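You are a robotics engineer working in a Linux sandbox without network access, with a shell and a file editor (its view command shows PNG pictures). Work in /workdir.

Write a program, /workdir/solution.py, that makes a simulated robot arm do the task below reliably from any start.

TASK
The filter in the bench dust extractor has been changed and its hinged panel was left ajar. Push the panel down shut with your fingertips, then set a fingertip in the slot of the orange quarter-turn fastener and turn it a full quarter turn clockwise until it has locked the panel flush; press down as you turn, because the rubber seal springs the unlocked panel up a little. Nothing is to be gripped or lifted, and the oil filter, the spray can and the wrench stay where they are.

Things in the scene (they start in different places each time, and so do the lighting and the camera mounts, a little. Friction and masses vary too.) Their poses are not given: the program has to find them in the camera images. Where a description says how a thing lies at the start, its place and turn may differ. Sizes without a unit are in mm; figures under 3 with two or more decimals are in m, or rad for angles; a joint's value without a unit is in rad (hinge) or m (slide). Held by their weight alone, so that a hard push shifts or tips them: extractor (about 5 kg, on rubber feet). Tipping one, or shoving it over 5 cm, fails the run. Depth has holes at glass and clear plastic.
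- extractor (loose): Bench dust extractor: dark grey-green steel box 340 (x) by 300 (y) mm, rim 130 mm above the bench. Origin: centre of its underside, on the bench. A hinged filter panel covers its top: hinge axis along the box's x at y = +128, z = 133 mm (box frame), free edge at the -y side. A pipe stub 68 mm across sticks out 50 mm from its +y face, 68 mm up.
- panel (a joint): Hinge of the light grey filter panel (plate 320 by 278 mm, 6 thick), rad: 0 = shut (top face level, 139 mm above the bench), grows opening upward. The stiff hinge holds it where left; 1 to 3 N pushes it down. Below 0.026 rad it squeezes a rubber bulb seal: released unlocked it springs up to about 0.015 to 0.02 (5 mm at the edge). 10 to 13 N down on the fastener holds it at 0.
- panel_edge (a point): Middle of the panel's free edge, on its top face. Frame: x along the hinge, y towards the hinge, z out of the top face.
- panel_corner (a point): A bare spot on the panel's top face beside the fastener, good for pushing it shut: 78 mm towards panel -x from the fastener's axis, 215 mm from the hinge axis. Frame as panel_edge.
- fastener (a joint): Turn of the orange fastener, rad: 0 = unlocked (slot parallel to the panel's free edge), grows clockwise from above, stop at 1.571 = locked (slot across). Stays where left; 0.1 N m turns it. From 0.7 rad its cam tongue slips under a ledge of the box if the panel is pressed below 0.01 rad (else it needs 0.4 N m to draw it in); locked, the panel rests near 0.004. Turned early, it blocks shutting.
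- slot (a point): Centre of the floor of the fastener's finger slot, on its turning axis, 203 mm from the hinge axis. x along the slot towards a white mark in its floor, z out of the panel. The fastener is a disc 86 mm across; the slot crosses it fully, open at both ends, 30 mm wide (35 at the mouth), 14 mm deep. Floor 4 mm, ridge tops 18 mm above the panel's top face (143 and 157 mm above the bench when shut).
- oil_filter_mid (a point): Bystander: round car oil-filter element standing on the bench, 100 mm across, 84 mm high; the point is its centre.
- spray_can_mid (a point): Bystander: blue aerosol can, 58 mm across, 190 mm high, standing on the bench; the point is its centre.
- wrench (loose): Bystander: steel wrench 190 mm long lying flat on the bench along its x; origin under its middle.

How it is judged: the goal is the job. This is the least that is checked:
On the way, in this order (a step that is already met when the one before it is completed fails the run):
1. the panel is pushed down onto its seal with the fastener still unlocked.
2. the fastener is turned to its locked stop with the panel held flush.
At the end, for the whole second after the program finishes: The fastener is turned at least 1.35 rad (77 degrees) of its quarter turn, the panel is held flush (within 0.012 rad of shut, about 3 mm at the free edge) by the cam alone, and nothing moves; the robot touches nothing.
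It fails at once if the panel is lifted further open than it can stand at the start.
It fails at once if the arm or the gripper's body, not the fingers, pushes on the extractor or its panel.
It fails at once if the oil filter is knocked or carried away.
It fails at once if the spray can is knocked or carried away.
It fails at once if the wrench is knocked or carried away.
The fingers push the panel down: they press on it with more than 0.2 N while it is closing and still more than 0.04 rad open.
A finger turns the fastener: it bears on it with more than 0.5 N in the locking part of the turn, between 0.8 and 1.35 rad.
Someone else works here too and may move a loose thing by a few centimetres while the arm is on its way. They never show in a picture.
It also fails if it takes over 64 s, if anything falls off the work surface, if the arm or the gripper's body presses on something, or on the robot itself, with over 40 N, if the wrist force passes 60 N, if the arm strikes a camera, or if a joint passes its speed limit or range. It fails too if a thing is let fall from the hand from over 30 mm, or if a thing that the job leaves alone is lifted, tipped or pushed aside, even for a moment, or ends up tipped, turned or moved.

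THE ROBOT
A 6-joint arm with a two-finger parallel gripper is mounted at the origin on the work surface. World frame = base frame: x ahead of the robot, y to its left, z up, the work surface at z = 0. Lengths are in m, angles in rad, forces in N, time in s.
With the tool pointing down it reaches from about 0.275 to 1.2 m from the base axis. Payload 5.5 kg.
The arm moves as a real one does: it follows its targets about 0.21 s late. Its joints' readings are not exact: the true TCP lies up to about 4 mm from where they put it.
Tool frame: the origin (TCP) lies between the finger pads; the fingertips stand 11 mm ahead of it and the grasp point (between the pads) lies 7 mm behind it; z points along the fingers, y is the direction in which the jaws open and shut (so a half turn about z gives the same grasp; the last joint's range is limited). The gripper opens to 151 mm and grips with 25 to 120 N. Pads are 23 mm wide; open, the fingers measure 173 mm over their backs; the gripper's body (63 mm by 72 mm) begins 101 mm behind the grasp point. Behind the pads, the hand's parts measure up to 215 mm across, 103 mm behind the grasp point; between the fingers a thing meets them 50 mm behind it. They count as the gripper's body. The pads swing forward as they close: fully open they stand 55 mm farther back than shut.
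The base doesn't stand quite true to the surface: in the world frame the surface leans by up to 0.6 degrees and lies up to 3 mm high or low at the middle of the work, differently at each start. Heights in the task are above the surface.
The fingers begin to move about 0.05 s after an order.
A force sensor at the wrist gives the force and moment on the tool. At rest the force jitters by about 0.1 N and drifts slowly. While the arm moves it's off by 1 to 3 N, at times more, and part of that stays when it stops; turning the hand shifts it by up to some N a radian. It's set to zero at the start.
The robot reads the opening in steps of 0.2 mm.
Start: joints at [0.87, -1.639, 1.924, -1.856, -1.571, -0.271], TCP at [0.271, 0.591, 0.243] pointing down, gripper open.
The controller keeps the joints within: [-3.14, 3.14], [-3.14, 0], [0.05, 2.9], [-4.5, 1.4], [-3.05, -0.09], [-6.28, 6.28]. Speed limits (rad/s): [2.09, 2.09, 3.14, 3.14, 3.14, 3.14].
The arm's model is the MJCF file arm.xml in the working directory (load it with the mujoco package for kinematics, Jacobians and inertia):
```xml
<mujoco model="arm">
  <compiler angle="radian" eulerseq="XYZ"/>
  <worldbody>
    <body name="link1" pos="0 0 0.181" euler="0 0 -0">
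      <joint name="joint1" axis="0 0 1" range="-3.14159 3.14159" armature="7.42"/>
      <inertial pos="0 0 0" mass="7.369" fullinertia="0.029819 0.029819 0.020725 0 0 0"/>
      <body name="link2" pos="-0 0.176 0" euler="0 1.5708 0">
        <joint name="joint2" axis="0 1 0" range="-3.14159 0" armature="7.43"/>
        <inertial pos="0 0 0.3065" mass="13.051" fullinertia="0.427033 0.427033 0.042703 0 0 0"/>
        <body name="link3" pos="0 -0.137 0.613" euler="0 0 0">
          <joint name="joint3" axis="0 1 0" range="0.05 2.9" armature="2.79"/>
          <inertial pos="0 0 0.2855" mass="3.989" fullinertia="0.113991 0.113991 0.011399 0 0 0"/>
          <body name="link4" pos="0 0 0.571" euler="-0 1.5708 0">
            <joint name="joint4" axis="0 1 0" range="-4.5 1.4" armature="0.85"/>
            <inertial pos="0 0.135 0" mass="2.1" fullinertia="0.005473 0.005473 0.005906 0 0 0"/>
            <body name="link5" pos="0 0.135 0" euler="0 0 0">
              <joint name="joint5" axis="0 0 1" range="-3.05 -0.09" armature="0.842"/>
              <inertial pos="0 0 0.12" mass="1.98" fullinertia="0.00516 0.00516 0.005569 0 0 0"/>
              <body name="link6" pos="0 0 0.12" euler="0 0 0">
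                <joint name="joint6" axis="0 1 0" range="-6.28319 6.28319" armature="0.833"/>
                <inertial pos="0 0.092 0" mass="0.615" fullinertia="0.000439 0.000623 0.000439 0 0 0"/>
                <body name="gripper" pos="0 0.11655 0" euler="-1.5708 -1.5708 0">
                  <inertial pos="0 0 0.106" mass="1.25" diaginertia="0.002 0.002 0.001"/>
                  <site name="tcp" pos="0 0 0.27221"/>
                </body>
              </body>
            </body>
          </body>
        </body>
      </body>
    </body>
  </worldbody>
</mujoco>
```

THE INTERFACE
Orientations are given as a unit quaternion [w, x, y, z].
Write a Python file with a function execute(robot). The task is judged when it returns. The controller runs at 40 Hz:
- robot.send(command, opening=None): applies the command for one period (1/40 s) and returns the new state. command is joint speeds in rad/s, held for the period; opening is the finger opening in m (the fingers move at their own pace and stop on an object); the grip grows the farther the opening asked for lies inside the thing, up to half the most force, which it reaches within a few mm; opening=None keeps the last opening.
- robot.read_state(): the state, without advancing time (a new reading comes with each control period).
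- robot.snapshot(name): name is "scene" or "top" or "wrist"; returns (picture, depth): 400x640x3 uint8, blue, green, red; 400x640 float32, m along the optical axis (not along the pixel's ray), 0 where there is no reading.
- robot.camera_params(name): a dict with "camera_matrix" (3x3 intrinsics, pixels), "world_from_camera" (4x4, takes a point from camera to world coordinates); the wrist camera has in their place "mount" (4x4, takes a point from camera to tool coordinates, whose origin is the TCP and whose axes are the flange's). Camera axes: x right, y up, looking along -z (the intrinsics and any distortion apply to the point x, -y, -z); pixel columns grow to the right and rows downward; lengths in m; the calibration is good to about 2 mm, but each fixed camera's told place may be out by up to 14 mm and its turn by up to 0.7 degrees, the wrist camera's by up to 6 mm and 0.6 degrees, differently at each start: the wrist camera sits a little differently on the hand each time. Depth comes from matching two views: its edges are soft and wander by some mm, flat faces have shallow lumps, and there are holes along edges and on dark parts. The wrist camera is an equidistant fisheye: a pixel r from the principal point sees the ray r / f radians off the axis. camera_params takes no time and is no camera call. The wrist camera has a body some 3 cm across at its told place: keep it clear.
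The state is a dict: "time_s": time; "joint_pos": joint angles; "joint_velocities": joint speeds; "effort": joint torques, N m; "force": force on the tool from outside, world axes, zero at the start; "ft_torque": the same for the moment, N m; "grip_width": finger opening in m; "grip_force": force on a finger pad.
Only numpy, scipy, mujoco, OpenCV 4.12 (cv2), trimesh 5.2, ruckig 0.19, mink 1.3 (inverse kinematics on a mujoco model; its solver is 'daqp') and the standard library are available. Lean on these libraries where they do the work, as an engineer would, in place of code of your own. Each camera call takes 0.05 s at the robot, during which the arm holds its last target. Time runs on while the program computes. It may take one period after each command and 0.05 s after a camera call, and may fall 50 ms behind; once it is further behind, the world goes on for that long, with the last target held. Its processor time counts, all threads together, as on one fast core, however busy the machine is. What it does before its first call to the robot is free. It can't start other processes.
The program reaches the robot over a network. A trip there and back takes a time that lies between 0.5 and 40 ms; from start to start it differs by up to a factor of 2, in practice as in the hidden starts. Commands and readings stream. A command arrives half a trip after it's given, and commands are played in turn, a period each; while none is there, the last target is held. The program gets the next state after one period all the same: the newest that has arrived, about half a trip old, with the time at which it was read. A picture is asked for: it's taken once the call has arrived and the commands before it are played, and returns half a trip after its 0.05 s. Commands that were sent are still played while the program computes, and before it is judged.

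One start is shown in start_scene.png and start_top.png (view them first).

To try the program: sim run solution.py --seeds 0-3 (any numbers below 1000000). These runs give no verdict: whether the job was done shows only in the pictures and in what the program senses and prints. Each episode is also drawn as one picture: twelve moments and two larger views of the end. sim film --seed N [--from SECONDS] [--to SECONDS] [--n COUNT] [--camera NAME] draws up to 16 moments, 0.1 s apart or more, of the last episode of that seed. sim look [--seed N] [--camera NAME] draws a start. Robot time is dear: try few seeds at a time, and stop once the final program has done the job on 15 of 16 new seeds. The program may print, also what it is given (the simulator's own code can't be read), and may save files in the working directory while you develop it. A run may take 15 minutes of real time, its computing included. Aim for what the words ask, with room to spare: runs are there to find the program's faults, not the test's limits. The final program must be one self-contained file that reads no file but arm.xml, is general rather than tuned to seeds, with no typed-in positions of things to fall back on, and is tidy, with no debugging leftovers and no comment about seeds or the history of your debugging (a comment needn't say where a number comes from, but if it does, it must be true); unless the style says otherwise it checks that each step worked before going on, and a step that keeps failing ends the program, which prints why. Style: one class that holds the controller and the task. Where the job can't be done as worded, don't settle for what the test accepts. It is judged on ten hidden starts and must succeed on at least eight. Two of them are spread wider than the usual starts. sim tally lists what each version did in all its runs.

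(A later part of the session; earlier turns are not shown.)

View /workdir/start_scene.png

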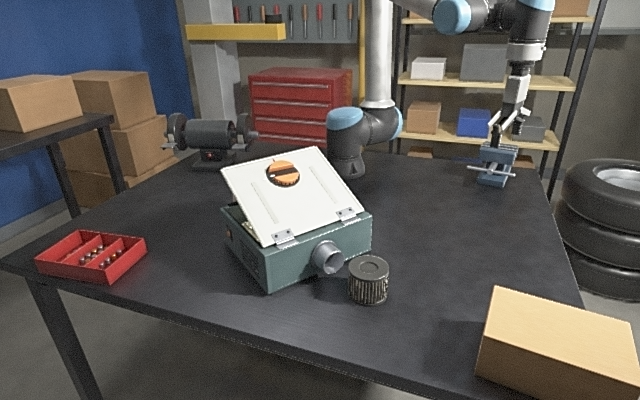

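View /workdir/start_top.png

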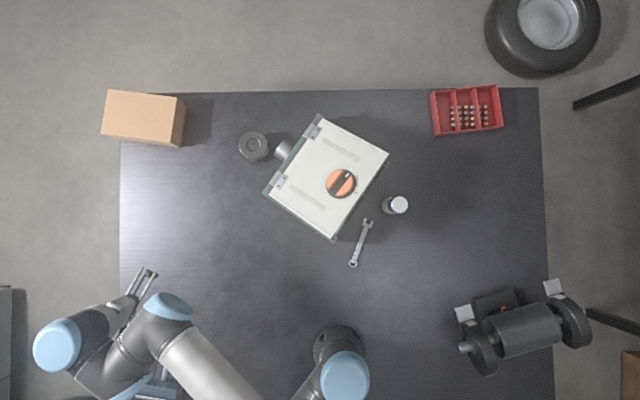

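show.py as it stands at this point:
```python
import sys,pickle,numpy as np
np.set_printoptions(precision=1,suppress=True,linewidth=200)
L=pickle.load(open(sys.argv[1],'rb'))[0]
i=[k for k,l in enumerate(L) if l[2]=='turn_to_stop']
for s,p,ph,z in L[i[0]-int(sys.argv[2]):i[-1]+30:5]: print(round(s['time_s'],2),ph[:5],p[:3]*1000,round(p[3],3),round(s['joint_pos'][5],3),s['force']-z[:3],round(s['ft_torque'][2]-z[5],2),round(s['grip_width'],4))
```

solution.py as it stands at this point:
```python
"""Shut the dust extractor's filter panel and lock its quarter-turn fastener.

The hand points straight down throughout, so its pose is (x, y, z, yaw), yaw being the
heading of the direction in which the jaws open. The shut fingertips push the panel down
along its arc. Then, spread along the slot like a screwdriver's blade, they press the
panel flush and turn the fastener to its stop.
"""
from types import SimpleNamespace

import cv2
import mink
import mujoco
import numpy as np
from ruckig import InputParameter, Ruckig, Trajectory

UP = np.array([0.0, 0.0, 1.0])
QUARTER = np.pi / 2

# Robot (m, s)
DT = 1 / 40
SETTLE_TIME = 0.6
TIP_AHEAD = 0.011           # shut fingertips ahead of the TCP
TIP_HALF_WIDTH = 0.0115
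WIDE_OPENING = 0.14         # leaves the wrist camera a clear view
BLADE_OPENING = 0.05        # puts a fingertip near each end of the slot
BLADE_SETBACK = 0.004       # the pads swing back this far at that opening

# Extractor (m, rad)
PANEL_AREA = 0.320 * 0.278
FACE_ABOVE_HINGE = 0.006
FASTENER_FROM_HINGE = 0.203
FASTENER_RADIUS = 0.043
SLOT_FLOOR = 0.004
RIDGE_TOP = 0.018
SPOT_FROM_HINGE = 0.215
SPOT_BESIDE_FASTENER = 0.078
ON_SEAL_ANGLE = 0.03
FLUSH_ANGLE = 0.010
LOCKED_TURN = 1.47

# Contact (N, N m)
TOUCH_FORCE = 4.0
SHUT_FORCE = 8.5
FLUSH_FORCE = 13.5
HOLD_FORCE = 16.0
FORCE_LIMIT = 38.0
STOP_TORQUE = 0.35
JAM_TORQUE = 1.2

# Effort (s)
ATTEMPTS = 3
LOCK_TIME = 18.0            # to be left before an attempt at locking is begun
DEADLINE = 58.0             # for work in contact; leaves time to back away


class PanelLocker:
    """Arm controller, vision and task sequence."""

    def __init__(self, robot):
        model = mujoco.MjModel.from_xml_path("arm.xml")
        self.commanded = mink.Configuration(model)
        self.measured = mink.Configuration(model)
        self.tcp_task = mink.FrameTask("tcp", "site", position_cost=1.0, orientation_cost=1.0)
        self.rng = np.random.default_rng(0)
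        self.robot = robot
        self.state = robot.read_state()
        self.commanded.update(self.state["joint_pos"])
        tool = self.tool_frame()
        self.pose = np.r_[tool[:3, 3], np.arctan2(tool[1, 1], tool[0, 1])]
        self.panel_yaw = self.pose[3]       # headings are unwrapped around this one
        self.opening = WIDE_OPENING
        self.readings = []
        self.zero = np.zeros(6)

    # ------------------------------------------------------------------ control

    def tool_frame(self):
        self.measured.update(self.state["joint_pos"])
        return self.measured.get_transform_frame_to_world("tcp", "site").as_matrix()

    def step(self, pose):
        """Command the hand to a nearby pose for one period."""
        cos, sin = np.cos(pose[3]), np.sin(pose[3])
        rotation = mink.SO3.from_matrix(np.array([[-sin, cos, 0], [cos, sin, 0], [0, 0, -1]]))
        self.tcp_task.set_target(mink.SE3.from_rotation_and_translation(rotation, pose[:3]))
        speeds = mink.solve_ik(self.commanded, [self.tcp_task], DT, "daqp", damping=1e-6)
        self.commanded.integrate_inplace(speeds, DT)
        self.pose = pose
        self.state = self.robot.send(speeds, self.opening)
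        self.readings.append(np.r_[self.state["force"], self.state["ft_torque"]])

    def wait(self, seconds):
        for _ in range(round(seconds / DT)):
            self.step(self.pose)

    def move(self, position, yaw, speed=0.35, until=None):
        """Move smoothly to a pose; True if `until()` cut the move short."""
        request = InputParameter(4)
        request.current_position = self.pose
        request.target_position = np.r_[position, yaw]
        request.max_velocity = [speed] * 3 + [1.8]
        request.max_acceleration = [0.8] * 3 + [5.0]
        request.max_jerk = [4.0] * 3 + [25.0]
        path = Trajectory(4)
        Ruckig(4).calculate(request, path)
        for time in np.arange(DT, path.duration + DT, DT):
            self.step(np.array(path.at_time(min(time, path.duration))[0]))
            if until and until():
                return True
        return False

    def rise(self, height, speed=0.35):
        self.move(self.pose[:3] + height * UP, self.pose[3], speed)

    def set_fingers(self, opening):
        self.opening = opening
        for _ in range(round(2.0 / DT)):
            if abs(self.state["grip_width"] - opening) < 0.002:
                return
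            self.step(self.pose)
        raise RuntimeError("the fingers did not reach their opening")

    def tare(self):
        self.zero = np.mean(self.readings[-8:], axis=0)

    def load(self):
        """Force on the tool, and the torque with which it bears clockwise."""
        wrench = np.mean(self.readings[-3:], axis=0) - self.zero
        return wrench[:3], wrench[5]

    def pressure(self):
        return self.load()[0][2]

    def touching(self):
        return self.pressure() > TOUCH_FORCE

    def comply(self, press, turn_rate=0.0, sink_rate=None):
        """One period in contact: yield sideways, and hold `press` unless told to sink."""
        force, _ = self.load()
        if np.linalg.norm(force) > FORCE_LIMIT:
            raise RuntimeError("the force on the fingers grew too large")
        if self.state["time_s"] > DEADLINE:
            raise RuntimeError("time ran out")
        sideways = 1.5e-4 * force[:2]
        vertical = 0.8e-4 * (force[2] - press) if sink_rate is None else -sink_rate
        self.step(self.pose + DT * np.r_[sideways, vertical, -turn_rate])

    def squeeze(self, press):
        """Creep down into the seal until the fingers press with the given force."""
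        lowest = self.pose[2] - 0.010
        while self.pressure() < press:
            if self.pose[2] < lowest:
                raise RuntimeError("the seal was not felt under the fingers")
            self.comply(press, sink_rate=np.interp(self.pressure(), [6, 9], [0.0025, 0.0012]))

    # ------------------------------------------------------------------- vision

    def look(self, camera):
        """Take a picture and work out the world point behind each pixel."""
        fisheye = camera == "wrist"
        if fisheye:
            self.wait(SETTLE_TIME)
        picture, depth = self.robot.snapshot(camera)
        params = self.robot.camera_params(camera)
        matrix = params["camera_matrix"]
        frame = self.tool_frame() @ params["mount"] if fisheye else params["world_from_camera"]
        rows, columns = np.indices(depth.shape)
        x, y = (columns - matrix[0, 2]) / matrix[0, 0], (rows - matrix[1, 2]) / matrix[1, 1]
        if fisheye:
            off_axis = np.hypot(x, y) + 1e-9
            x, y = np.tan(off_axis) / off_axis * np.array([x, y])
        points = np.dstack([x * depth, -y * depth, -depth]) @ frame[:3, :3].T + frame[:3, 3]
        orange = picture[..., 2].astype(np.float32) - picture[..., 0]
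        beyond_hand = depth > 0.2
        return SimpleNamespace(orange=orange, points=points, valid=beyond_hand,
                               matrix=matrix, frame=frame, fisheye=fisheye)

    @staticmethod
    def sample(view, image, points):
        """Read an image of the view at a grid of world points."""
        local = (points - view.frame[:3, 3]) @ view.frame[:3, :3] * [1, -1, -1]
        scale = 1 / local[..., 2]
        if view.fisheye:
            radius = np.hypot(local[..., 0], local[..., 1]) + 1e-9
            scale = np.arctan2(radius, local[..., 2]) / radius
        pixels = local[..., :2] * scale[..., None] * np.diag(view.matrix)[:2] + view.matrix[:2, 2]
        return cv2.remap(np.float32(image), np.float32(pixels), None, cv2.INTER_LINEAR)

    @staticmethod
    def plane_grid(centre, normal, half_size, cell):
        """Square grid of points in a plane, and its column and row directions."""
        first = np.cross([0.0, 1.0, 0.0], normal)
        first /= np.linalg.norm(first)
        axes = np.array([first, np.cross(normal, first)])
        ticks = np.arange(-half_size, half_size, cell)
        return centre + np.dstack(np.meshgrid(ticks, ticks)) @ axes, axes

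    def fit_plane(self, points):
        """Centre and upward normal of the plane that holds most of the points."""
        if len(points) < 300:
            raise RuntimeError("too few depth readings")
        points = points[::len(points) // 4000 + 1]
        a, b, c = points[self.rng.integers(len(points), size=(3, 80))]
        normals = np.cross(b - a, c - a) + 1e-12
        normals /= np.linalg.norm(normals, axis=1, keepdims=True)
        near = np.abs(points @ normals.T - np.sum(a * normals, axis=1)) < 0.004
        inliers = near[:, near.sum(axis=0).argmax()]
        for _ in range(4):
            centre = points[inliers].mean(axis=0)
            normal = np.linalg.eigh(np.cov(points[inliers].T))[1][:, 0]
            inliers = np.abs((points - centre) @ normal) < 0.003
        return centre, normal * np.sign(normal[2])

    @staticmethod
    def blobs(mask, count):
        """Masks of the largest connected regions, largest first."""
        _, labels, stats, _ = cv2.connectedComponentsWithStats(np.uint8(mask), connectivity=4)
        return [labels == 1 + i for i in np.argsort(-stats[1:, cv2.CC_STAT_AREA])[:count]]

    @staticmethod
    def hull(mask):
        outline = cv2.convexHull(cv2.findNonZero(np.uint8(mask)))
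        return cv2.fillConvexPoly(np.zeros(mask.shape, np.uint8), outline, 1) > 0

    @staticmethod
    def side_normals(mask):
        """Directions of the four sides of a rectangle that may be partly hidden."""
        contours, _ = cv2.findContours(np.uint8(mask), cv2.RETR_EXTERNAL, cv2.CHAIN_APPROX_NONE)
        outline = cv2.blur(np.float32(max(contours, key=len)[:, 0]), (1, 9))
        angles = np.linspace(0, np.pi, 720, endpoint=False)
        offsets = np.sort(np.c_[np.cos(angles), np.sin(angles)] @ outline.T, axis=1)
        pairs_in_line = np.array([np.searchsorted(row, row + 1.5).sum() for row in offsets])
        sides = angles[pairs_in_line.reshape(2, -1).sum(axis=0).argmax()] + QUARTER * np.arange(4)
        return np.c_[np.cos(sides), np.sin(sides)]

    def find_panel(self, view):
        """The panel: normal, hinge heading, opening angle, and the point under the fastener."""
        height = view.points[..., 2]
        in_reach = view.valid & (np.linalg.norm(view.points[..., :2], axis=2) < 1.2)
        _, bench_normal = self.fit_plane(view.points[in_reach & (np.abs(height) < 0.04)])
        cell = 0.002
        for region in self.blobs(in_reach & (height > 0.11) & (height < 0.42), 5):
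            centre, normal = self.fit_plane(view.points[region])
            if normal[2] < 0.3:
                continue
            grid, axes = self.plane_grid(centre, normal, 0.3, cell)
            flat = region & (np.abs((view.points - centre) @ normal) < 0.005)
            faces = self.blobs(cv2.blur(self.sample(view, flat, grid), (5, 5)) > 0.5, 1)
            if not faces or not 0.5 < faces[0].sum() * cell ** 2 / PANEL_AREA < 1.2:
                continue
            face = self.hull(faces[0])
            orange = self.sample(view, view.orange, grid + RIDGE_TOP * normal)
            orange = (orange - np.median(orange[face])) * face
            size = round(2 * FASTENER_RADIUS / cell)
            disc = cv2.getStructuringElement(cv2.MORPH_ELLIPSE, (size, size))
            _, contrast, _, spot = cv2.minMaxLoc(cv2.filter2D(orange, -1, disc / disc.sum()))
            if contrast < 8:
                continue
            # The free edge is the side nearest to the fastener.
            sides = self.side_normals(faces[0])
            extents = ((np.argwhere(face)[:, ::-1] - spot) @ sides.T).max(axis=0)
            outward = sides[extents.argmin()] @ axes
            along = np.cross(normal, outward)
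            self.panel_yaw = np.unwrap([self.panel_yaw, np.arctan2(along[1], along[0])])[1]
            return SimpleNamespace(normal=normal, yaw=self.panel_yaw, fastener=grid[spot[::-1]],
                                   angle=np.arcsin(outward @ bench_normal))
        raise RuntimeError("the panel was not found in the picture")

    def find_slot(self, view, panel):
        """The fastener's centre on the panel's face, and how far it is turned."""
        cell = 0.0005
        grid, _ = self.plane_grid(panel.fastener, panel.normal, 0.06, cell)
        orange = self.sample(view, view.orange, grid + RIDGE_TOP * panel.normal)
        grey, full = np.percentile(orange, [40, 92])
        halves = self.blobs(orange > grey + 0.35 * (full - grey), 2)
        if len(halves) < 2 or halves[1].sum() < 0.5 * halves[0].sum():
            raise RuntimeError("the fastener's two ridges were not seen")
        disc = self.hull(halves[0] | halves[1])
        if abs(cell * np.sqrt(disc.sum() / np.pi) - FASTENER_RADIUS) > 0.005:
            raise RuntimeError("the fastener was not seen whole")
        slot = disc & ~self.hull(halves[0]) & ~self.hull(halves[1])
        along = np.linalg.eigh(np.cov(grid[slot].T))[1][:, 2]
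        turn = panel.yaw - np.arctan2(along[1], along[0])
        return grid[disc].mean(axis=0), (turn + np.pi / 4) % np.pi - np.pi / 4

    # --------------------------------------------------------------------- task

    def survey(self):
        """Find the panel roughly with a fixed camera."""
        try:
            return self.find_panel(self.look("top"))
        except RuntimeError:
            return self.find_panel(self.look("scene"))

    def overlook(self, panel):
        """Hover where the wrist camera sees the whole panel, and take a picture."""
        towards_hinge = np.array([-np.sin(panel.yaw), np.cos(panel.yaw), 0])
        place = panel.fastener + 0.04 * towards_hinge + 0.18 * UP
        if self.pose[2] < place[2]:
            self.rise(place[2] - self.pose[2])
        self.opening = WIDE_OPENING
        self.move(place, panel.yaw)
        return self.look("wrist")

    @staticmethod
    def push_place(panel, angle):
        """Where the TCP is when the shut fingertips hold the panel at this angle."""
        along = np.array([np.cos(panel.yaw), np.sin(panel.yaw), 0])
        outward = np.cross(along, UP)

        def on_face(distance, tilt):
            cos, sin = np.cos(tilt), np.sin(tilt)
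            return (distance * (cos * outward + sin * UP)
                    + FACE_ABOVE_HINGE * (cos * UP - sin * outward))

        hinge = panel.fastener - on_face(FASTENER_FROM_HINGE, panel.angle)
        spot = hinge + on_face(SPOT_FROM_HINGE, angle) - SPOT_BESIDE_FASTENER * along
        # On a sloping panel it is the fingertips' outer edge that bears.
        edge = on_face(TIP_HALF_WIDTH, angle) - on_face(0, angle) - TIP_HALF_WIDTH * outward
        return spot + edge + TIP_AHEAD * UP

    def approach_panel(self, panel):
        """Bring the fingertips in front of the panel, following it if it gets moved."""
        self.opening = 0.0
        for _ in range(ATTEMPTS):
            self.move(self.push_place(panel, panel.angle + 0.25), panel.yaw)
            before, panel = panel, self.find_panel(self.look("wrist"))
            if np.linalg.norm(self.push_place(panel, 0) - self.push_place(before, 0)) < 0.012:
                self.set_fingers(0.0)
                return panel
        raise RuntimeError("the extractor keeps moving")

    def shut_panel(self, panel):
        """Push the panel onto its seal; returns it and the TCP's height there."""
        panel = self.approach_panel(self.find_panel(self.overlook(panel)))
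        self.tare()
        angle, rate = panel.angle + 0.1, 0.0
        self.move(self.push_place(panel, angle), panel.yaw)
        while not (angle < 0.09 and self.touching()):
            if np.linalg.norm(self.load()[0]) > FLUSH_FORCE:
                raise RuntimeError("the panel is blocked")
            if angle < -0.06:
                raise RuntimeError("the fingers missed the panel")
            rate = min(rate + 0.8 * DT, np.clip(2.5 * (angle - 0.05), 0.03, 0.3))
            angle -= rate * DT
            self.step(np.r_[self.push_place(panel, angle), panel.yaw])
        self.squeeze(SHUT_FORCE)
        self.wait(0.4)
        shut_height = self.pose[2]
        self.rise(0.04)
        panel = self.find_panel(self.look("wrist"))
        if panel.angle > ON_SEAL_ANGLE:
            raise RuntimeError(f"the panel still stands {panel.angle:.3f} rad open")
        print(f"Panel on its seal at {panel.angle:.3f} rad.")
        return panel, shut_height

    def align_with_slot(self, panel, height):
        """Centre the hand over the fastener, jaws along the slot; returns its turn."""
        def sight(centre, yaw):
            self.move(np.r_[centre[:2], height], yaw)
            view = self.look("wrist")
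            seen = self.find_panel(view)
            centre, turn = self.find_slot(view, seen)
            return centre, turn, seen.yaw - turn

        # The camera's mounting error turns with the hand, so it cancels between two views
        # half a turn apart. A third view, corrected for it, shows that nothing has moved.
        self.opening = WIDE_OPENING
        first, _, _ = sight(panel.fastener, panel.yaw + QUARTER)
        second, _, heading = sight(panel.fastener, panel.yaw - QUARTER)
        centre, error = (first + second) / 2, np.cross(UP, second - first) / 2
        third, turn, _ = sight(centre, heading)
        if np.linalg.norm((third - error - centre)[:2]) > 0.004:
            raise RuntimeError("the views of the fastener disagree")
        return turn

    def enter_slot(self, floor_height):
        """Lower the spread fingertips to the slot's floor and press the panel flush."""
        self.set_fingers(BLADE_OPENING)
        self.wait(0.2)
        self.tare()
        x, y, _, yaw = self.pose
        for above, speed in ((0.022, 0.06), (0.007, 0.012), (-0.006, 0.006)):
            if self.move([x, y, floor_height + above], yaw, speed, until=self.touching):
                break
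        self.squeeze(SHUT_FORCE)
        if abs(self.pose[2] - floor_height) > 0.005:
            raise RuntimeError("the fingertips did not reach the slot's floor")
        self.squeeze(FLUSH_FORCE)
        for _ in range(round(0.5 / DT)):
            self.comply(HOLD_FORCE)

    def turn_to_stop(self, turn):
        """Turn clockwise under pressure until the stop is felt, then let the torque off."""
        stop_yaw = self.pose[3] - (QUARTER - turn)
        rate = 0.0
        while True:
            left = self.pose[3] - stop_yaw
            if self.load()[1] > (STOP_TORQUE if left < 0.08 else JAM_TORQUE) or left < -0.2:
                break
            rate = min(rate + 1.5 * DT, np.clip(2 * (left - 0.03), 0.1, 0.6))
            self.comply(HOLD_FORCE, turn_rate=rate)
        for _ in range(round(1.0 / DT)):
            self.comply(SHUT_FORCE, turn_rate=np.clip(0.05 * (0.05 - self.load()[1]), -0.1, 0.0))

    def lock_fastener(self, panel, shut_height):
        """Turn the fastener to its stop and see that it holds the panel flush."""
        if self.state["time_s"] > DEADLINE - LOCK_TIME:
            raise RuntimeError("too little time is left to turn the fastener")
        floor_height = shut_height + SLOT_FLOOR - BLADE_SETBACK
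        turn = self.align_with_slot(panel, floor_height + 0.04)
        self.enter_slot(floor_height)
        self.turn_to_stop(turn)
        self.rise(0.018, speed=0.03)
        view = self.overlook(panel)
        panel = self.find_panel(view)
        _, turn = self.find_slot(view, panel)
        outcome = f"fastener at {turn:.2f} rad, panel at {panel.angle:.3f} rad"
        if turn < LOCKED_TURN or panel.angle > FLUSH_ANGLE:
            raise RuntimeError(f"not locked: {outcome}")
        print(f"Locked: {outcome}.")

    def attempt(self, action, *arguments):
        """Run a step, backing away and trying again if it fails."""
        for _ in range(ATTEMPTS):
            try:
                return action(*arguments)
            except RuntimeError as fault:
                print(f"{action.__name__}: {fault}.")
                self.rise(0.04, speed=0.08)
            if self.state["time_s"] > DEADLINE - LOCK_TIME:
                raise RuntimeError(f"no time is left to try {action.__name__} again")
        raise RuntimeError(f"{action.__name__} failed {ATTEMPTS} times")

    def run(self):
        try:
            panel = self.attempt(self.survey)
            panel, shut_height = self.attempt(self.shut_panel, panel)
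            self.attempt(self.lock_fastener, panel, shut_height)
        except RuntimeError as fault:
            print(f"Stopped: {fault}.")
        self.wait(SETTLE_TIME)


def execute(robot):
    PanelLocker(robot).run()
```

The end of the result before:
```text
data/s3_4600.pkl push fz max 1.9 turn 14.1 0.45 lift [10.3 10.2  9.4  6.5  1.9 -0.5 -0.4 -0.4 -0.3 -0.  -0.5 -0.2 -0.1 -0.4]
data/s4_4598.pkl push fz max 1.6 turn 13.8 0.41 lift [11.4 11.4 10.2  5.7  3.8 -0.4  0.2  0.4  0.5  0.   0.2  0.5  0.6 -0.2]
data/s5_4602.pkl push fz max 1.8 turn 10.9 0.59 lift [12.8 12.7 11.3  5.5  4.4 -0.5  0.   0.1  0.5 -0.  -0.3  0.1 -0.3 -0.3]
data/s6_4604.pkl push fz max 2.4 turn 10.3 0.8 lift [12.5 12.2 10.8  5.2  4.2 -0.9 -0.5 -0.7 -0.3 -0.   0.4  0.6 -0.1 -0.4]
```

```bash
cd /workdir; python show.py data/s6_4604.pkl 30
```

```text
25.88 squee [517.2   5.3 152.4] -0.598 -1.306 [-1.7  0.1 12.4] -0.02 0.05
26.01 squee [517.1   5.3 152.2] -0.598 -1.306 [-2.   0.6 13.1] -0.01 0.05
26.13 enter [517.1   5.4 152.1] -0.598 -1.306 [-2.5  0.7 14.4] -0.01 0.05
26.26 enter [517.    5.4 152.1] -0.598 -1.306 [-3.   0.7 16.1] -0.01 0.05
26.38 enter [517.    5.4 152.1] -0.598 -1.306 [-3.   0.9 16.2] -0.01 0.05
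26.51 enter [516.9   5.4 152.1] -0.598 -1.306 [-2.7  0.9 16.2] -0.02 0.05
26.63 turn_ [516.9   5.4 152.1] -0.599 -1.306 [-2.2  0.6 15.7] -0.01 0.05
26.76 turn_ [516.8   5.4 152.1] -0.617 -1.305 [-1.6  0.5 15. ] 0.07 0.05
26.88 turn_ [516.8   5.4 152.1] -0.66 -1.294 [-1.5  0.3 15.3] 0.09 0.05
27.01 turn_ [516.8   5.4 152.1] -0.725 -1.266 [-0.9  0.5 14.3] 0.09 0.05
27.13 turn_ [516.8   5.4 152.1] -0.8 -1.216 [-0.6  0.7 14.1] 0.08 0.05
27.26 turn_ [516.8   5.5 152.1] -0.875 -1.151 [-0.2  0.1 14.6] 0.07 0.05
27.38 turn_ [516.8   5.5 152. ] -0.95 -1.079 [ 0.2  0.2 13.9] 0.09 0.05
27.51 turn_ [516.8   5.5 152. ] -1.025 -1.005 [ 0.3 -0.1 13.7] 0.08 0.05
27.63 turn_ [516.8   5.5 152. ] -1.1 -0.93 [-0.3 -0.5 14.3] 0.09 0.05
27.76 turn_ [516.8   5.5 152. ] -1.175 -0.855 [-0.3 -0.4 14.1] 0.09 0.05
27.88 turn_ [516.8   5.5 152. ] -1.25 -0.78 [ 0.2  0.2 14.8] 0.07 0.05
28.01 turn_ [516.8   5.5 152. ] -1.325 -0.705 [ 0.2 -0.4 14.3] 0.09 0.05
28.13 turn_ [516.8   5.5 151.9] -1.4 -0.63 [ 0.4  0.3 14.5] 0.08 0.05
28.26 turn_ [516.8   5.5 151.9] -1.475 -0.555 [ 0.1 -0.4 14.4] 0.08 0.05
28.38 turn_ [516.8   5.4 151.9] -1.55 -0.48 [ 0.4 -0.4 15. ] 0.09 0.05
28.51 turn_ [516.8   5.4 151.9] -1.625 -0.405 [-0.  -0.4 14.5] 0.09 0.05
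28.63 turn_ [516.8   5.4 151.9] -1.688 -0.331 [ 0.1 -0.  15.1] 0.09 0.05
28.76 turn_ [516.8   5.4 151.9] -1.736 -0.263 [ 0.5 -0.1 14.8] 0.07 0.05
28.88 turn_ [516.8   5.4 151.9] -1.774 -0.206 [ 0.4 -0.4 15.4] 0.07 0.05
29.01 turn_ [516.8   5.4 151.9] -1.803 -0.16 [ 0.1  0.1 15.2] 0.07 0.05
29.13 turn_ [516.8   5.4 151.9] -1.825 -0.125 [-0.  -0.1 15.4] 0.07 0.05
29.26 turn_ [516.8   5.4 151.9] -1.842 -0.097 [-0.4 -0.9 15. ] 0.08 0.05
29.38 turn_ [516.8   5.4 151.8] -1.856 -0.075 [-0.2 -0.5 15.8] 0.06 0.05
29.51 turn_ [516.8   5.4 151.8] -1.868 -0.059 [-0.3 -0.8 15.4] 0.07 0.05
29.63 turn_ [516.8   5.4 151.8] -1.881 -0.045 [-0.3 -0.1 15.6] 0.08 0.05
29.76 turn_ [516.8   5.4 151.8] -1.893 -0.032 [-0.5 -0.9 15.7] 0.07 0.05
29.88 turn_ [516.8   5.3 151.8] -1.906 -0.019 [ 0.1 -0.6 16.1] 0.06 0.05
30.01 turn_ [516.8   5.3 151.8] -1.918 -0.007 [-0.1 -0.5 16.2] 0.08 0.05
30.13 turn_ [516.8   5.3 151.8] -1.931 0.006 [-0.6  0.1 16. ] 0.08 0.05
30.26 turn_ [516.8   5.3 151.8] -1.943 0.018 [ 0.3  0.2 15.8] 0.07 0.05
30.38 turn_ [516.8   5.3 151.8] -1.956 0.031 [ 0.   0.4 15.4] 0.06 0.05
30.51 turn_ [516.8   5.3 151.8] -1.968 0.043 [ 2.1 -0.7 14.1] 0.25 0.05
30.63 turn_ [516.8   5.3 151.8] -1.981 0.056 [ 4.7 -1.6 11.9] 0.26 0.05
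30.76 turn_ [516.9   5.3 151.7] -1.993 0.068 [ 6.3 -2.6 10.6] 0.27 0.05
30.88 turn_ [517.1   5.2 151.7] -2.006 0.081 [ 6.3 -2.7 10.3] 0.27 0.05
31.01 turn_ [517.2   5.2 151.7] -2.013 0.093 [ 4.1 -2.2 12.5] 0.52 0.05
31.13 turn_ [517.2   5.1 151.7] -2.009 0.103 [ 2.  -1.  14.9] 0.72 0.05
31.26 turn_ [517.3   5.1 151.8] -2.005 0.105 [ 1.2 -1.4 15.4] 0.79 0.05
31.38 turn_ [517.3   5.1 151.9] -2.001 0.103 [ 0.8 -0.9 15. ] 0.61 0.05
31.51 turn_ [517.3   5.1 151.9] -1.997 0.099 [ 1.  -1.  14.8] 0.46 0.05
31.63 turn_ [517.3   5.1 152. ] -1.995 0.096 [ 1.5 -0.9 13.8] 0.34 0.05
31.76 turn_ [517.4   5.1 152. ] -1.993 0.093 [ 1.6 -0.5 13.1] 0.25 0.05
31.88 turn_ [517.4   5.  152.1] -1.992 0.09 [ 1.7 -0.8 12.5] 0.16 0.05
32.01 rise [517.4   5.  152.2] -1.992 0.089 [ 1.7 -0.8 12.2] 0.11 0.05
32.13 rise [517.4   5.  154.8] -1.992 0.088 [ 2.6 -0.9  9.1] 0.13 0.05
32.26 rise [517.4   5.  158.5] -1.992 0.088 [ 4.6 -1.1  4.2] 0.13 0.05
32.38 rise [517.4   5.  162.3] -1.992 0.088 [-0.2  0.6 -0.8] -0.02 0.05
32.51 rise [517.4   5.  166. ] -1.992 0.088 [-0.4  0.5 -0.6] -0.02 0.05
32.63 rise [517.4   5.  169.5] -1.992 0.088 [-0.   0.9 -0. ] -0.02 0.05
```

```bash
cd /workdir; python - <<'E'
s=open('solution.py').read()
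def rep(a,b):
    global s
    assert s.count(a)==1,a
    s=s.replace(a,b)
rep("        self.panel_yaw = self.pose[3]       # headings are unwrapped around this one\n","        self.start_yaw = self.pose[3]\n        self.panel = None       # as last seen\n")
rep("""            self.panel_yaw = np.unwrap([self.panel_yaw, np.arctan2(along[1], along[0])])[1]
            return SimpleNamespace(normal=normal, yaw=self.panel_yaw, fastener=grid[spot[::-1]],
                                   angle=np.arcsin(outward @ bench_normal))
""","""            last_yaw = self.panel.yaw if self.panel else self.start_yaw
            yaw = np.unwrap([last_yaw, np.arctan2(along[1], along[0])])[1]
            self.panel = SimpleNamespace(normal=normal, yaw=yaw, fastener=grid[spot[::-1]],
                                         angle=np.arcsin(outward @ bench_normal))
            return self.panel
""")
rep('''    def overlook(self, panel):
        """Hover where the wrist camera sees the whole panel, and take a picture."""
''','''    def overlook(self):
        """Hover where the wrist camera sees the whole panel, and take a picture."""
        panel = self.panel
''')
rep('''    def approach_panel(''','''    def has_moved(self, before, after):
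        return np.linalg.norm(self.push_place(after, 0) - self.push_place(before, 0)) > 0.012

    def approach_panel(''')
rep("if np.linalg.norm(self.push_place(panel, 0) - self.push_place(before, 0)) < 0.012:","if not self.has_moved(before, panel):")
rep('''    def shut_panel(self, panel):
        """Push the panel onto its seal; returns it and the TCP's height there."""
        panel = self.approach_panel(self.find_panel(self.overlook(panel)))''','''    def shut_panel(self):
        """Push the panel onto its seal; returns the TCP's height there."""
        panel = self.approach_panel(self.find_panel(self.overlook()))''')
rep('''        panel = self.find_panel(self.look("wrist"))
        if panel.angle >''','''        before, panel = panel, self.find_panel(self.look("wrist"))
        if self.has_moved(before, panel):
            raise RuntimeError("the extractor moved, so the push was off its spot")
        if panel.angle >''')
rep("return panel, shut_height","return shut_height")
rep("def lock_fastener(self, panel, shut_height)","def lock_fastener(self, shut_height)")
rep("self.align_with_slot(panel, floor","self.align_with_slot(self.panel, floor")
rep("view = self.overlook(panel)","view = self.overlook()")
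rep("""            panel = self.attempt(self.survey)
            panel, shut_height = self.attempt(self.shut_panel, panel)
            self.attempt(self.lock_fastener, panel, shut_height)""","""            self.attempt(self.survey)
            shut_height = self.attempt(self.shut_panel)
            self.attempt(self.lock_fastener, shut_height)""")
rep('return self.find_panel(self.look("top"))','self.find_panel(self.look("top"))')
rep('return self.find_panel(self.look("scene"))','self.find_panel(self.look("scene"))')
rep("# Effort (s)","# Retries and time (s)")
open('solution.py','w').write(s)
E
cat > inj.txt <<'E'
_look=Dev.look
def look(s,c):
    v=_look(s,c)
    if s.state["time_s"]<UNTIL:
        v.points=v.points+SHIFT; v.frame=v.frame.copy(); v.frame[:3,3]+=SHIFT
    return v
Dev.look=look
E
(cat solution.py tail.txt inj.txt; echo "UNTIL=8;SHIFT=np.array([.035,0,0])") > devA.py
(cat solution.py tail.txt inj.txt; echo "UNTIL=16.5;SHIFT=np.array([-.025,-.025,0])") > devB.py
sim run devA.py --seeds 8; sim run devB.py --seeds 1
```

```text
seed 8: ran (45.93 s, 0.47 s of it while the program computed)
  peaks (forces smoothed over 0.04 s; joint_speed as a share of its limit): {'wrist_N': 16.37, 'joint_speed': 0.57}
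  printed:
    0.0 panel [0.7003 0.0262 0.2167] 0.073 0.3673
    4.0 panel [0.7015 0.0292 0.2127] 0.065 0.3653
    5.6 panel [0.7004 0.0323 0.2117] 0.065 0.3643
    10.1 panel [0.6649 0.0171 0.1438] 0.065 0.0159
    shut_panel: the extractor moved, so the push was off its spot.
    13.2 panel [0.6668 0.0167 0.144 ] 0.065 0.0159
    14.9 panel [0.6637 0.016  0.1442] 0.065 0.0162
    20.7 panel [0.663  0.016  0.1441] 0.065 0.0163
    Panel on its seal at 0.016 rad.
    22.8 panel [0.6657 0.0142 0.1435] 0.065 0.0158
    22.8   slot [0.6661 0.0147 0.1435] 0.14
    25.9 panel [0.6677 0.0178 0.1434] 0.074 0.0155
    25.9   slot [0.6679 0.0177 0.1434] 0.156
    28.0 panel [0.6647 0.0175 0.1434] 0.074 0.0158
    28.0   slot [0.6657 0.0173 0.1434] 0.152
    34.9 in slot dz -0.0031 (array([-2.42611464,  0.37247817, 15.74625065]), np.float64(-0.02227601101020405))
    43.9 panel [0.6655 0.0176 0.1419] 0.065 0.0053
    43.9   slot [0.6665 0.0167 0.1419] 1.568
    Locked: fastener at 1.57 rad, panel at 0.005 rad.
    data/s7_8816.pkl
seed 8 drawn, picture: /workdir/pics/film_8_8.png
1 run
seed 1: ran (46.14 s, 0.3 s of it while the program computed)
  peaks (forces smoothed over 0.04 s; joint_speed as a share of its limit): {'wrist_N': 16.53, 'joint_speed': 0.57}
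  printed:
    0.0 panel [0.6306 0.0526 0.2001] 0.428 0.3427
    3.8 panel [0.6389 0.0272 0.2069] 0.422 0.3337
    5.4 panel [0.6366 0.0276 0.206 ] 0.43 0.3345
    12.6 panel [0.6419 0.0172 0.1428] 0.432 0.0166
    Panel on its seal at 0.017 rad.
    14.7 panel [0.6488 0.0158 0.1432] 0.414 0.0161
    14.7   slot [0.6488 0.0156 0.1432] 0.087
    17.7 panel [0.6704 0.0485 0.1431] 0.414 0.0159
    17.7   slot [0.6699 0.0485 0.1431] 0.095
    19.8 panel [0.6677 0.0426 0.143 ] 0.423 0.0159
    19.8   slot [0.668  0.0432 0.143 ] 0.102
    lock_fastener: the views of the fastener disagree.
    22.8 panel [0.6734 0.0408 0.1432] 0.414 0.0166
    22.8   slot [0.6742 0.041  0.1432] 0.096
    25.8 panel [0.6713 0.0501 0.1431] 0.428 0.0165
    25.8   slot [0.6707 0.0492 0.1431] 0.109
    27.9 panel [0.6675 0.0429 0.1432] 0.428 0.0163
    27.9   slot [0.6683 0.0435 0.1431] 0.104
    35.0 in slot dz -0.0033 (array([-2.11386293,  0.06695984, 16.23169902]), np.float64(-0.0006991298390604892))
    44.1 panel [0.6683 0.0428 0.1418] 0.423 0.006
    44.1   slot [0.6686 0.0422 0.1418] 1.58
    Locked: fastener at 1.58 rad, panel at 0.006 rad.
    data/s8_9986.pkl
seed 1 drawn, picture: /workdir/pics/film_9_1.png
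1 run
```

```bash
cd /workdir; sim tally; sim run solution.py --seeds 100-107
```

```text
version 1, probe.py: 1 runs, on seeds 0; peak wrist force 0 N, highest fall 0 mm, largest shift of a thing to be left alone 0 mm
version 2, stage1.py: 1 runs, on seeds 2; peak wrist force 29 N, highest fall 0 mm, largest shift of a thing to be left alone 0 mm
version 3, dev.py: 1 runs, on seeds 2; peak wrist force 20 N, highest fall 0 mm, largest shift of a thing to be left alone 0 mm
version 4, dev.py: 4 runs, on seeds 3-6; peak wrist force 20 N, highest fall 0 mm, largest shift of a thing to be left alone 0 mm
version 5, devA.py: 1 runs, on seeds 8; peak wrist force 16 N, highest fall 0 mm, largest shift of a thing to be left alone 0 mm
version 6, devB.py: 1 runs, on seeds 1; peak wrist force 16 N, highest fall 0 mm, largest shift of a thing to be left alone 0 mm
The program as it stands hasn't run.
seed 100: ran (38.58 s, 0.28 s of it while the program computed)
  peaks (forces smoothed over 0.04 s; joint_speed as a share of its limit): {'wrist_N': 16.79, 'joint_speed': 0.57}
  printed:
    Panel on its seal at 0.016 rad.
    Locked: fastener at 1.57 rad, panel at 0.007 rad.
seed 101: ran (38.56 s, 0.39 s of it while the program computed)
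  peaks (forces smoothed over 0.04 s; joint_speed as a share of its limit): {'wrist_N': 16.86, 'joint_speed': 0.57}
  printed:
    Panel on its seal at 0.016 rad.
    Locked: fastener at 1.58 rad, panel at 0.005 rad.
seed 102: ran (37.63 s, 0.33 s of it while the program computed)
  peaks (forces smoothed over 0.04 s; joint_speed as a share of its limit): {'wrist_N': 17.91, 'joint_speed': 0.57}
  printed:
    Panel on its seal at 0.017 rad.
    Locked: fastener at 1.57 rad, panel at 0.006 rad.
seed 103: ran (38.04 s, 0.45 s of it while the program computed)
  peaks (forces smoothed over 0.04 s; joint_speed as a share of its limit): {'wrist_N': 16.94, 'joint_speed': 0.57}
  printed:
    Panel on its seal at 0.016 rad.
    Locked: fastener at 1.58 rad, panel at 0.005 rad.
seed 104: ran (38.34 s, 0.44 s of it while the program computed)
  peaks (forces smoothed over 0.04 s; joint_speed as a share of its limit): {'wrist_N': 16.94, 'joint_speed': 0.57}
  printed:
    Panel on its seal at 0.016 rad.
    Locked: fastener at 1.57 rad, panel at 0.005 rad.
seed 105: ran (37.68 s, 0.46 s of it while the program computed)
  peaks (forces smoothed over 0.04 s; joint_speed as a share of its limit): {'wrist_N': 16.23, 'joint_speed': 0.57}
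  printed:
    Panel on its seal at 0.016 rad.
    Locked: fastener at 1.58 rad, panel at 0.006 rad.
seed 106: ran (38.7 s, 0.42 s of it while the program computed)
  peaks (forces smoothed over 0.04 s; joint_speed as a share of its limit): {'wrist_N': 18.66, 'joint_speed': 0.57}
  printed:
    Panel on its seal at 0.017 rad.
    Locked: fastener at 1.57 rad, panel at 0.005 rad.
seed 107: ran (36.95 s, 0.42 s of it while the program computed)
  peaks (forces smoothed over 0.04 s; joint_speed as a share of its limit): {'wrist_N': 16.85, 'joint_speed': 0.57}
  printed:
    Panel on its seal at 0.017 rad.
    Locked: fastener at 1.58 rad, panel at 0.005 rad.
seed 100 drawn, picture: /workdir/pics/film_17_100.png
seed 101 drawn, picture: /workdir/pics/film_17_101.png
seed 102 drawn, picture: /workdir/pics/film_17_102.png
seed 103 drawn, picture: /workdir/pics/film_17_103.png
seed 104 drawn, picture: /workdir/pics/film_17_104.png
seed 105 drawn, picture: /workdir/pics/film_17_105.png
seed 106 drawn, picture: /workdir/pics/film_17_106.png
seed 107 drawn, picture: /workdir/pics/film_17_107.png
8 run
```

```bash
cd /workdir; ls pics/film_*_115.png 2>/dev/null || sim run solution.py --seeds 108-115; sim tally; python - <<'E'
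import cv2,glob,numpy as np
I=[cv2.imread(glob.glob(f'pics/film_*_{s}.png')[0])[690:1010,120:480] for s in range(100,116)]
cv2.imwrite('a.png',np.vstack([np.hstack(I[i:i+4]) for i in range(0,16,4)]))
E
```

View /workdir/a.png

```text
seed 108: ran (37.35 s, 0.37 s of it while the program computed)
  peaks (forces smoothed over 0.04 s; joint_speed as a share of its limit): {'wrist_N': 17.39, 'joint_speed': 0.57}
  printed:
    Panel on its seal at 0.016 rad.
    Locked: fastener at 1.57 rad, panel at 0.006 rad.
seed 109: ran (39.16 s, 0.46 s of it while the program computed)
  peaks (forces smoothed over 0.04 s; joint_speed as a share of its limit): {'wrist_N': 16.49, 'joint_speed': 0.57}
  printed:
    Panel on its seal at 0.016 rad.
    Locked: fastener at 1.58 rad, panel at 0.006 rad.
seed 110: ran (38.67 s, 0.31 s of it while the program computed)
  peaks (forces smoothed over 0.04 s; joint_speed as a share of its limit): {'wrist_N': 16.39, 'joint_speed': 0.57}
  printed:
    Panel on its seal at 0.016 rad.
    Locked: fastener at 1.57 rad, panel at 0.006 rad.
seed 111: ran (38.83 s, 0.45 s of it while the program computed)
  peaks (forces smoothed over 0.04 s; joint_speed as a share of its limit): {'wrist_N': 16.16, 'joint_speed': 0.57}
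  printed:
    Panel on its seal at 0.016 rad.
    Locked: fastener at 1.57 rad, panel at 0.006 rad.
seed 112: ran (37.69 s, 0.44 s of it while the program computed)
  peaks (forces smoothed over 0.04 s; joint_speed as a share of its limit): {'wrist_N': 17.19, 'joint_speed': 0.59}
  printed:
    Panel on its seal at 0.016 rad.
    Locked: fastener at 1.57 rad, panel at 0.006 rad.
seed 113: ran (38.8 s, 0.42 s of it while the program computed)
  peaks (forces smoothed over 0.04 s; joint_speed as a share of its limit): {'wrist_N': 17.16, 'joint_speed': 0.57}
  printed:
    Panel on its seal at 0.017 rad.
    Locked: fastener at 1.58 rad, panel at 0.006 rad.
seed 114: ran (38.55 s, 0.42 s of it while the program computed)
  peaks (forces smoothed over 0.04 s; joint_speed as a share of its limit): {'wrist_N': 16.38, 'joint_speed': 0.57}
  printed:
    Panel on its seal at 0.016 rad.
    Locked: fastener at 1.58 rad, panel at 0.005 rad.
seed 115: ran (36.75 s, 0.45 s of it while the program computed)
  peaks (forces smoothed over 0.04 s; joint_speed as a share of its limit): {'wrist_N': 16.64, 'joint_speed': 0.57}
  printed:
    Panel on its seal at 0.016 rad.
    Locked: fastener at 1.57 rad, panel at 0.005 rad.
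seed 108 drawn, picture: /workdir/pics/film_25_108.png
seed 109 drawn, picture: /workdir/pics/film_25_109.png
seed 110 drawn, picture: /workdir/pics/film_25_110.png
seed 111 drawn, picture: /workdir/pics/film_25_111.png
seed 112 drawn, picture: /workdir/pics/film_25_112.png
seed 113 drawn, picture: /workdir/pics/film_25_113.png
seed 114 drawn, picture: /workdir/pics/film_25_114.png
seed 115 drawn, picture: /workdir/pics/film_25_115.png
8 run
version 1, probe.py: 1 runs, on seeds 0; peak wrist force 0 N, highest fall 0 mm, largest shift of a thing to be left alone 0 mm
version 2, stage1.py: 1 runs, on seeds 2; peak wrist force 29 N, highest fall 0 mm, largest shift of a thing to be left alone 0 mm
version 3, dev.py: 1 runs, on seeds 2; peak wrist force 20 N, highest fall 0 mm, largest shift of a thing to be left alone 0 mm
version 4, dev.py: 4 runs, on seeds 3-6; peak wrist force 20 N, highest fall 0 mm, largest shift of a thing to be left alone 0 mm
version 5, devA.py: 1 runs, on seeds 8; peak wrist force 16 N, highest fall 0 mm, largest shift of a thing to be left alone 0 mm
version 6, devB.py: 1 runs, on seeds 1; peak wrist force 16 N, highest fall 0 mm, largest shift of a thing to be left alone 0 mm
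version 7, solution.py as it stands: 16 runs, on seeds 100-115; peak wrist force 19 N, highest fall 0 mm, largest shift of a thing to be left alone 0 mm
```

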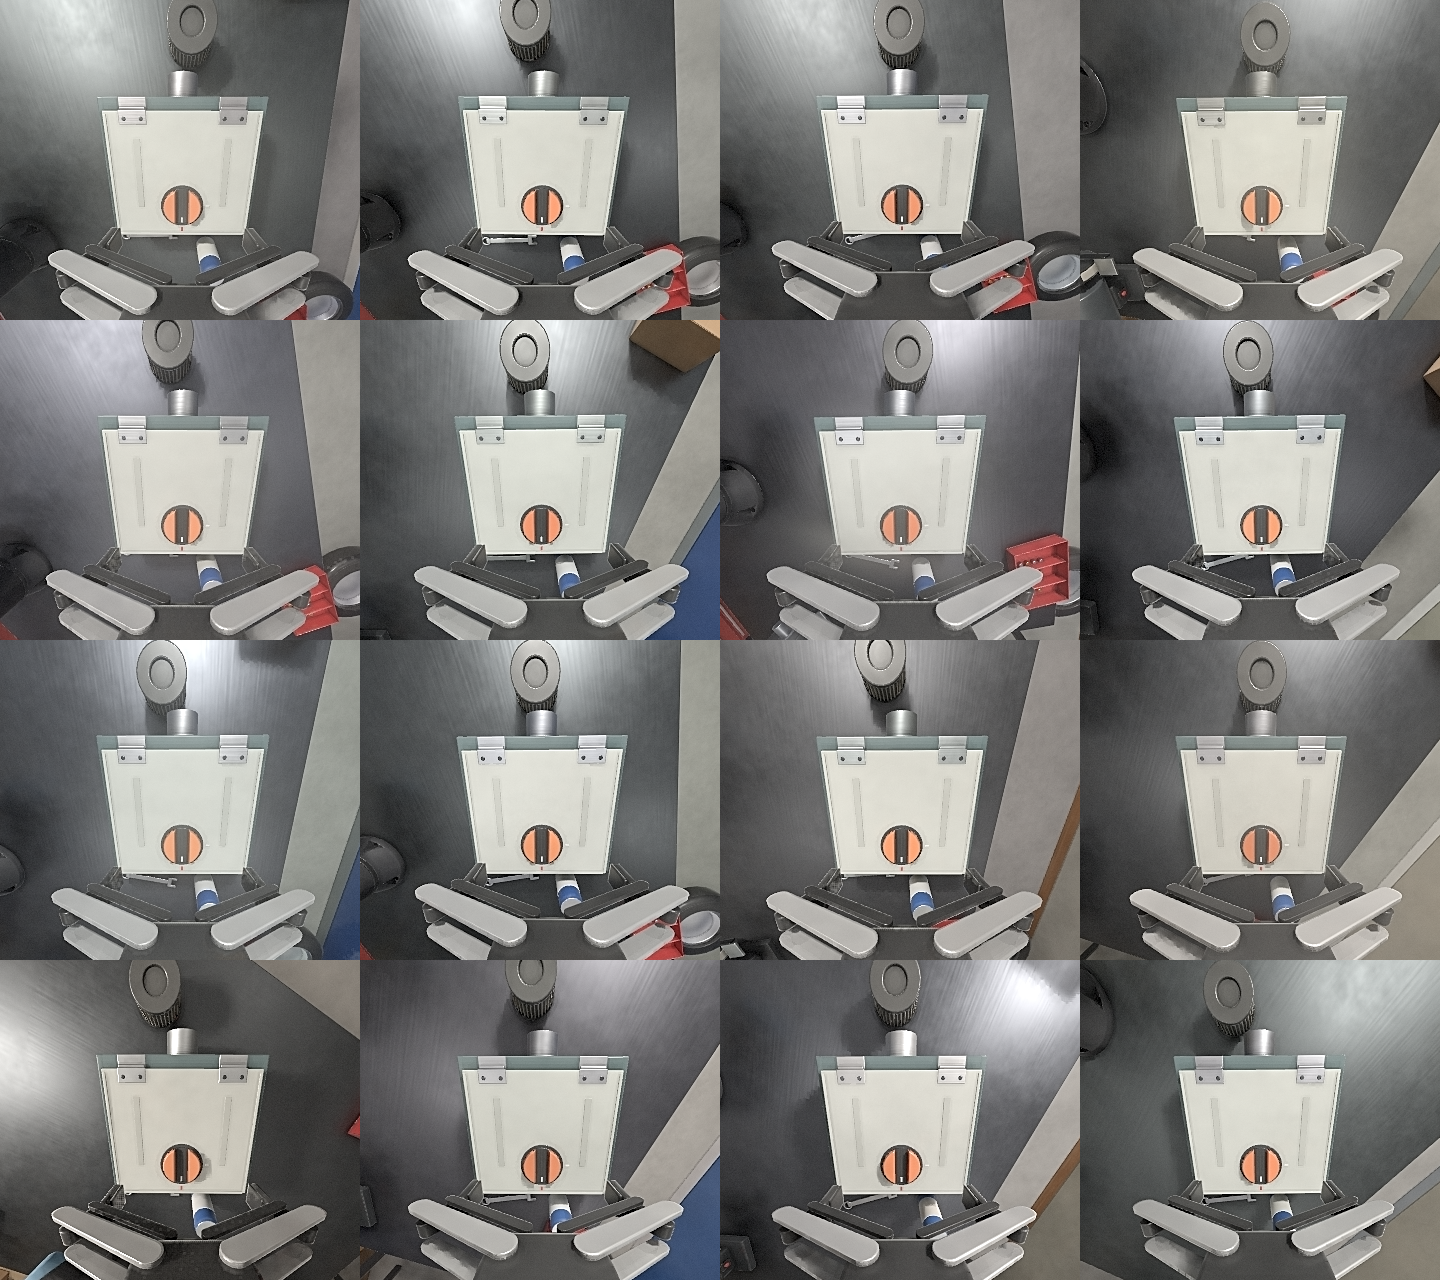

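```bash
cd /workdir; rm -rf a.png b.png an.py an2.py probe.py stage1.py dev.py devA.py devB.py inj.txt tail.txt off.py show.py data __pycache__; ls; sim tally | tail -1
```

```text
arm.xml
pics
solution.py
start_scene.png
start_top.png
version 7, solution.py as it stands: 16 runs, on seeds 100-115; peak wrist force 19 N, highest fall 0 mm, largest shift of a thing to be left alone 0 mm
```

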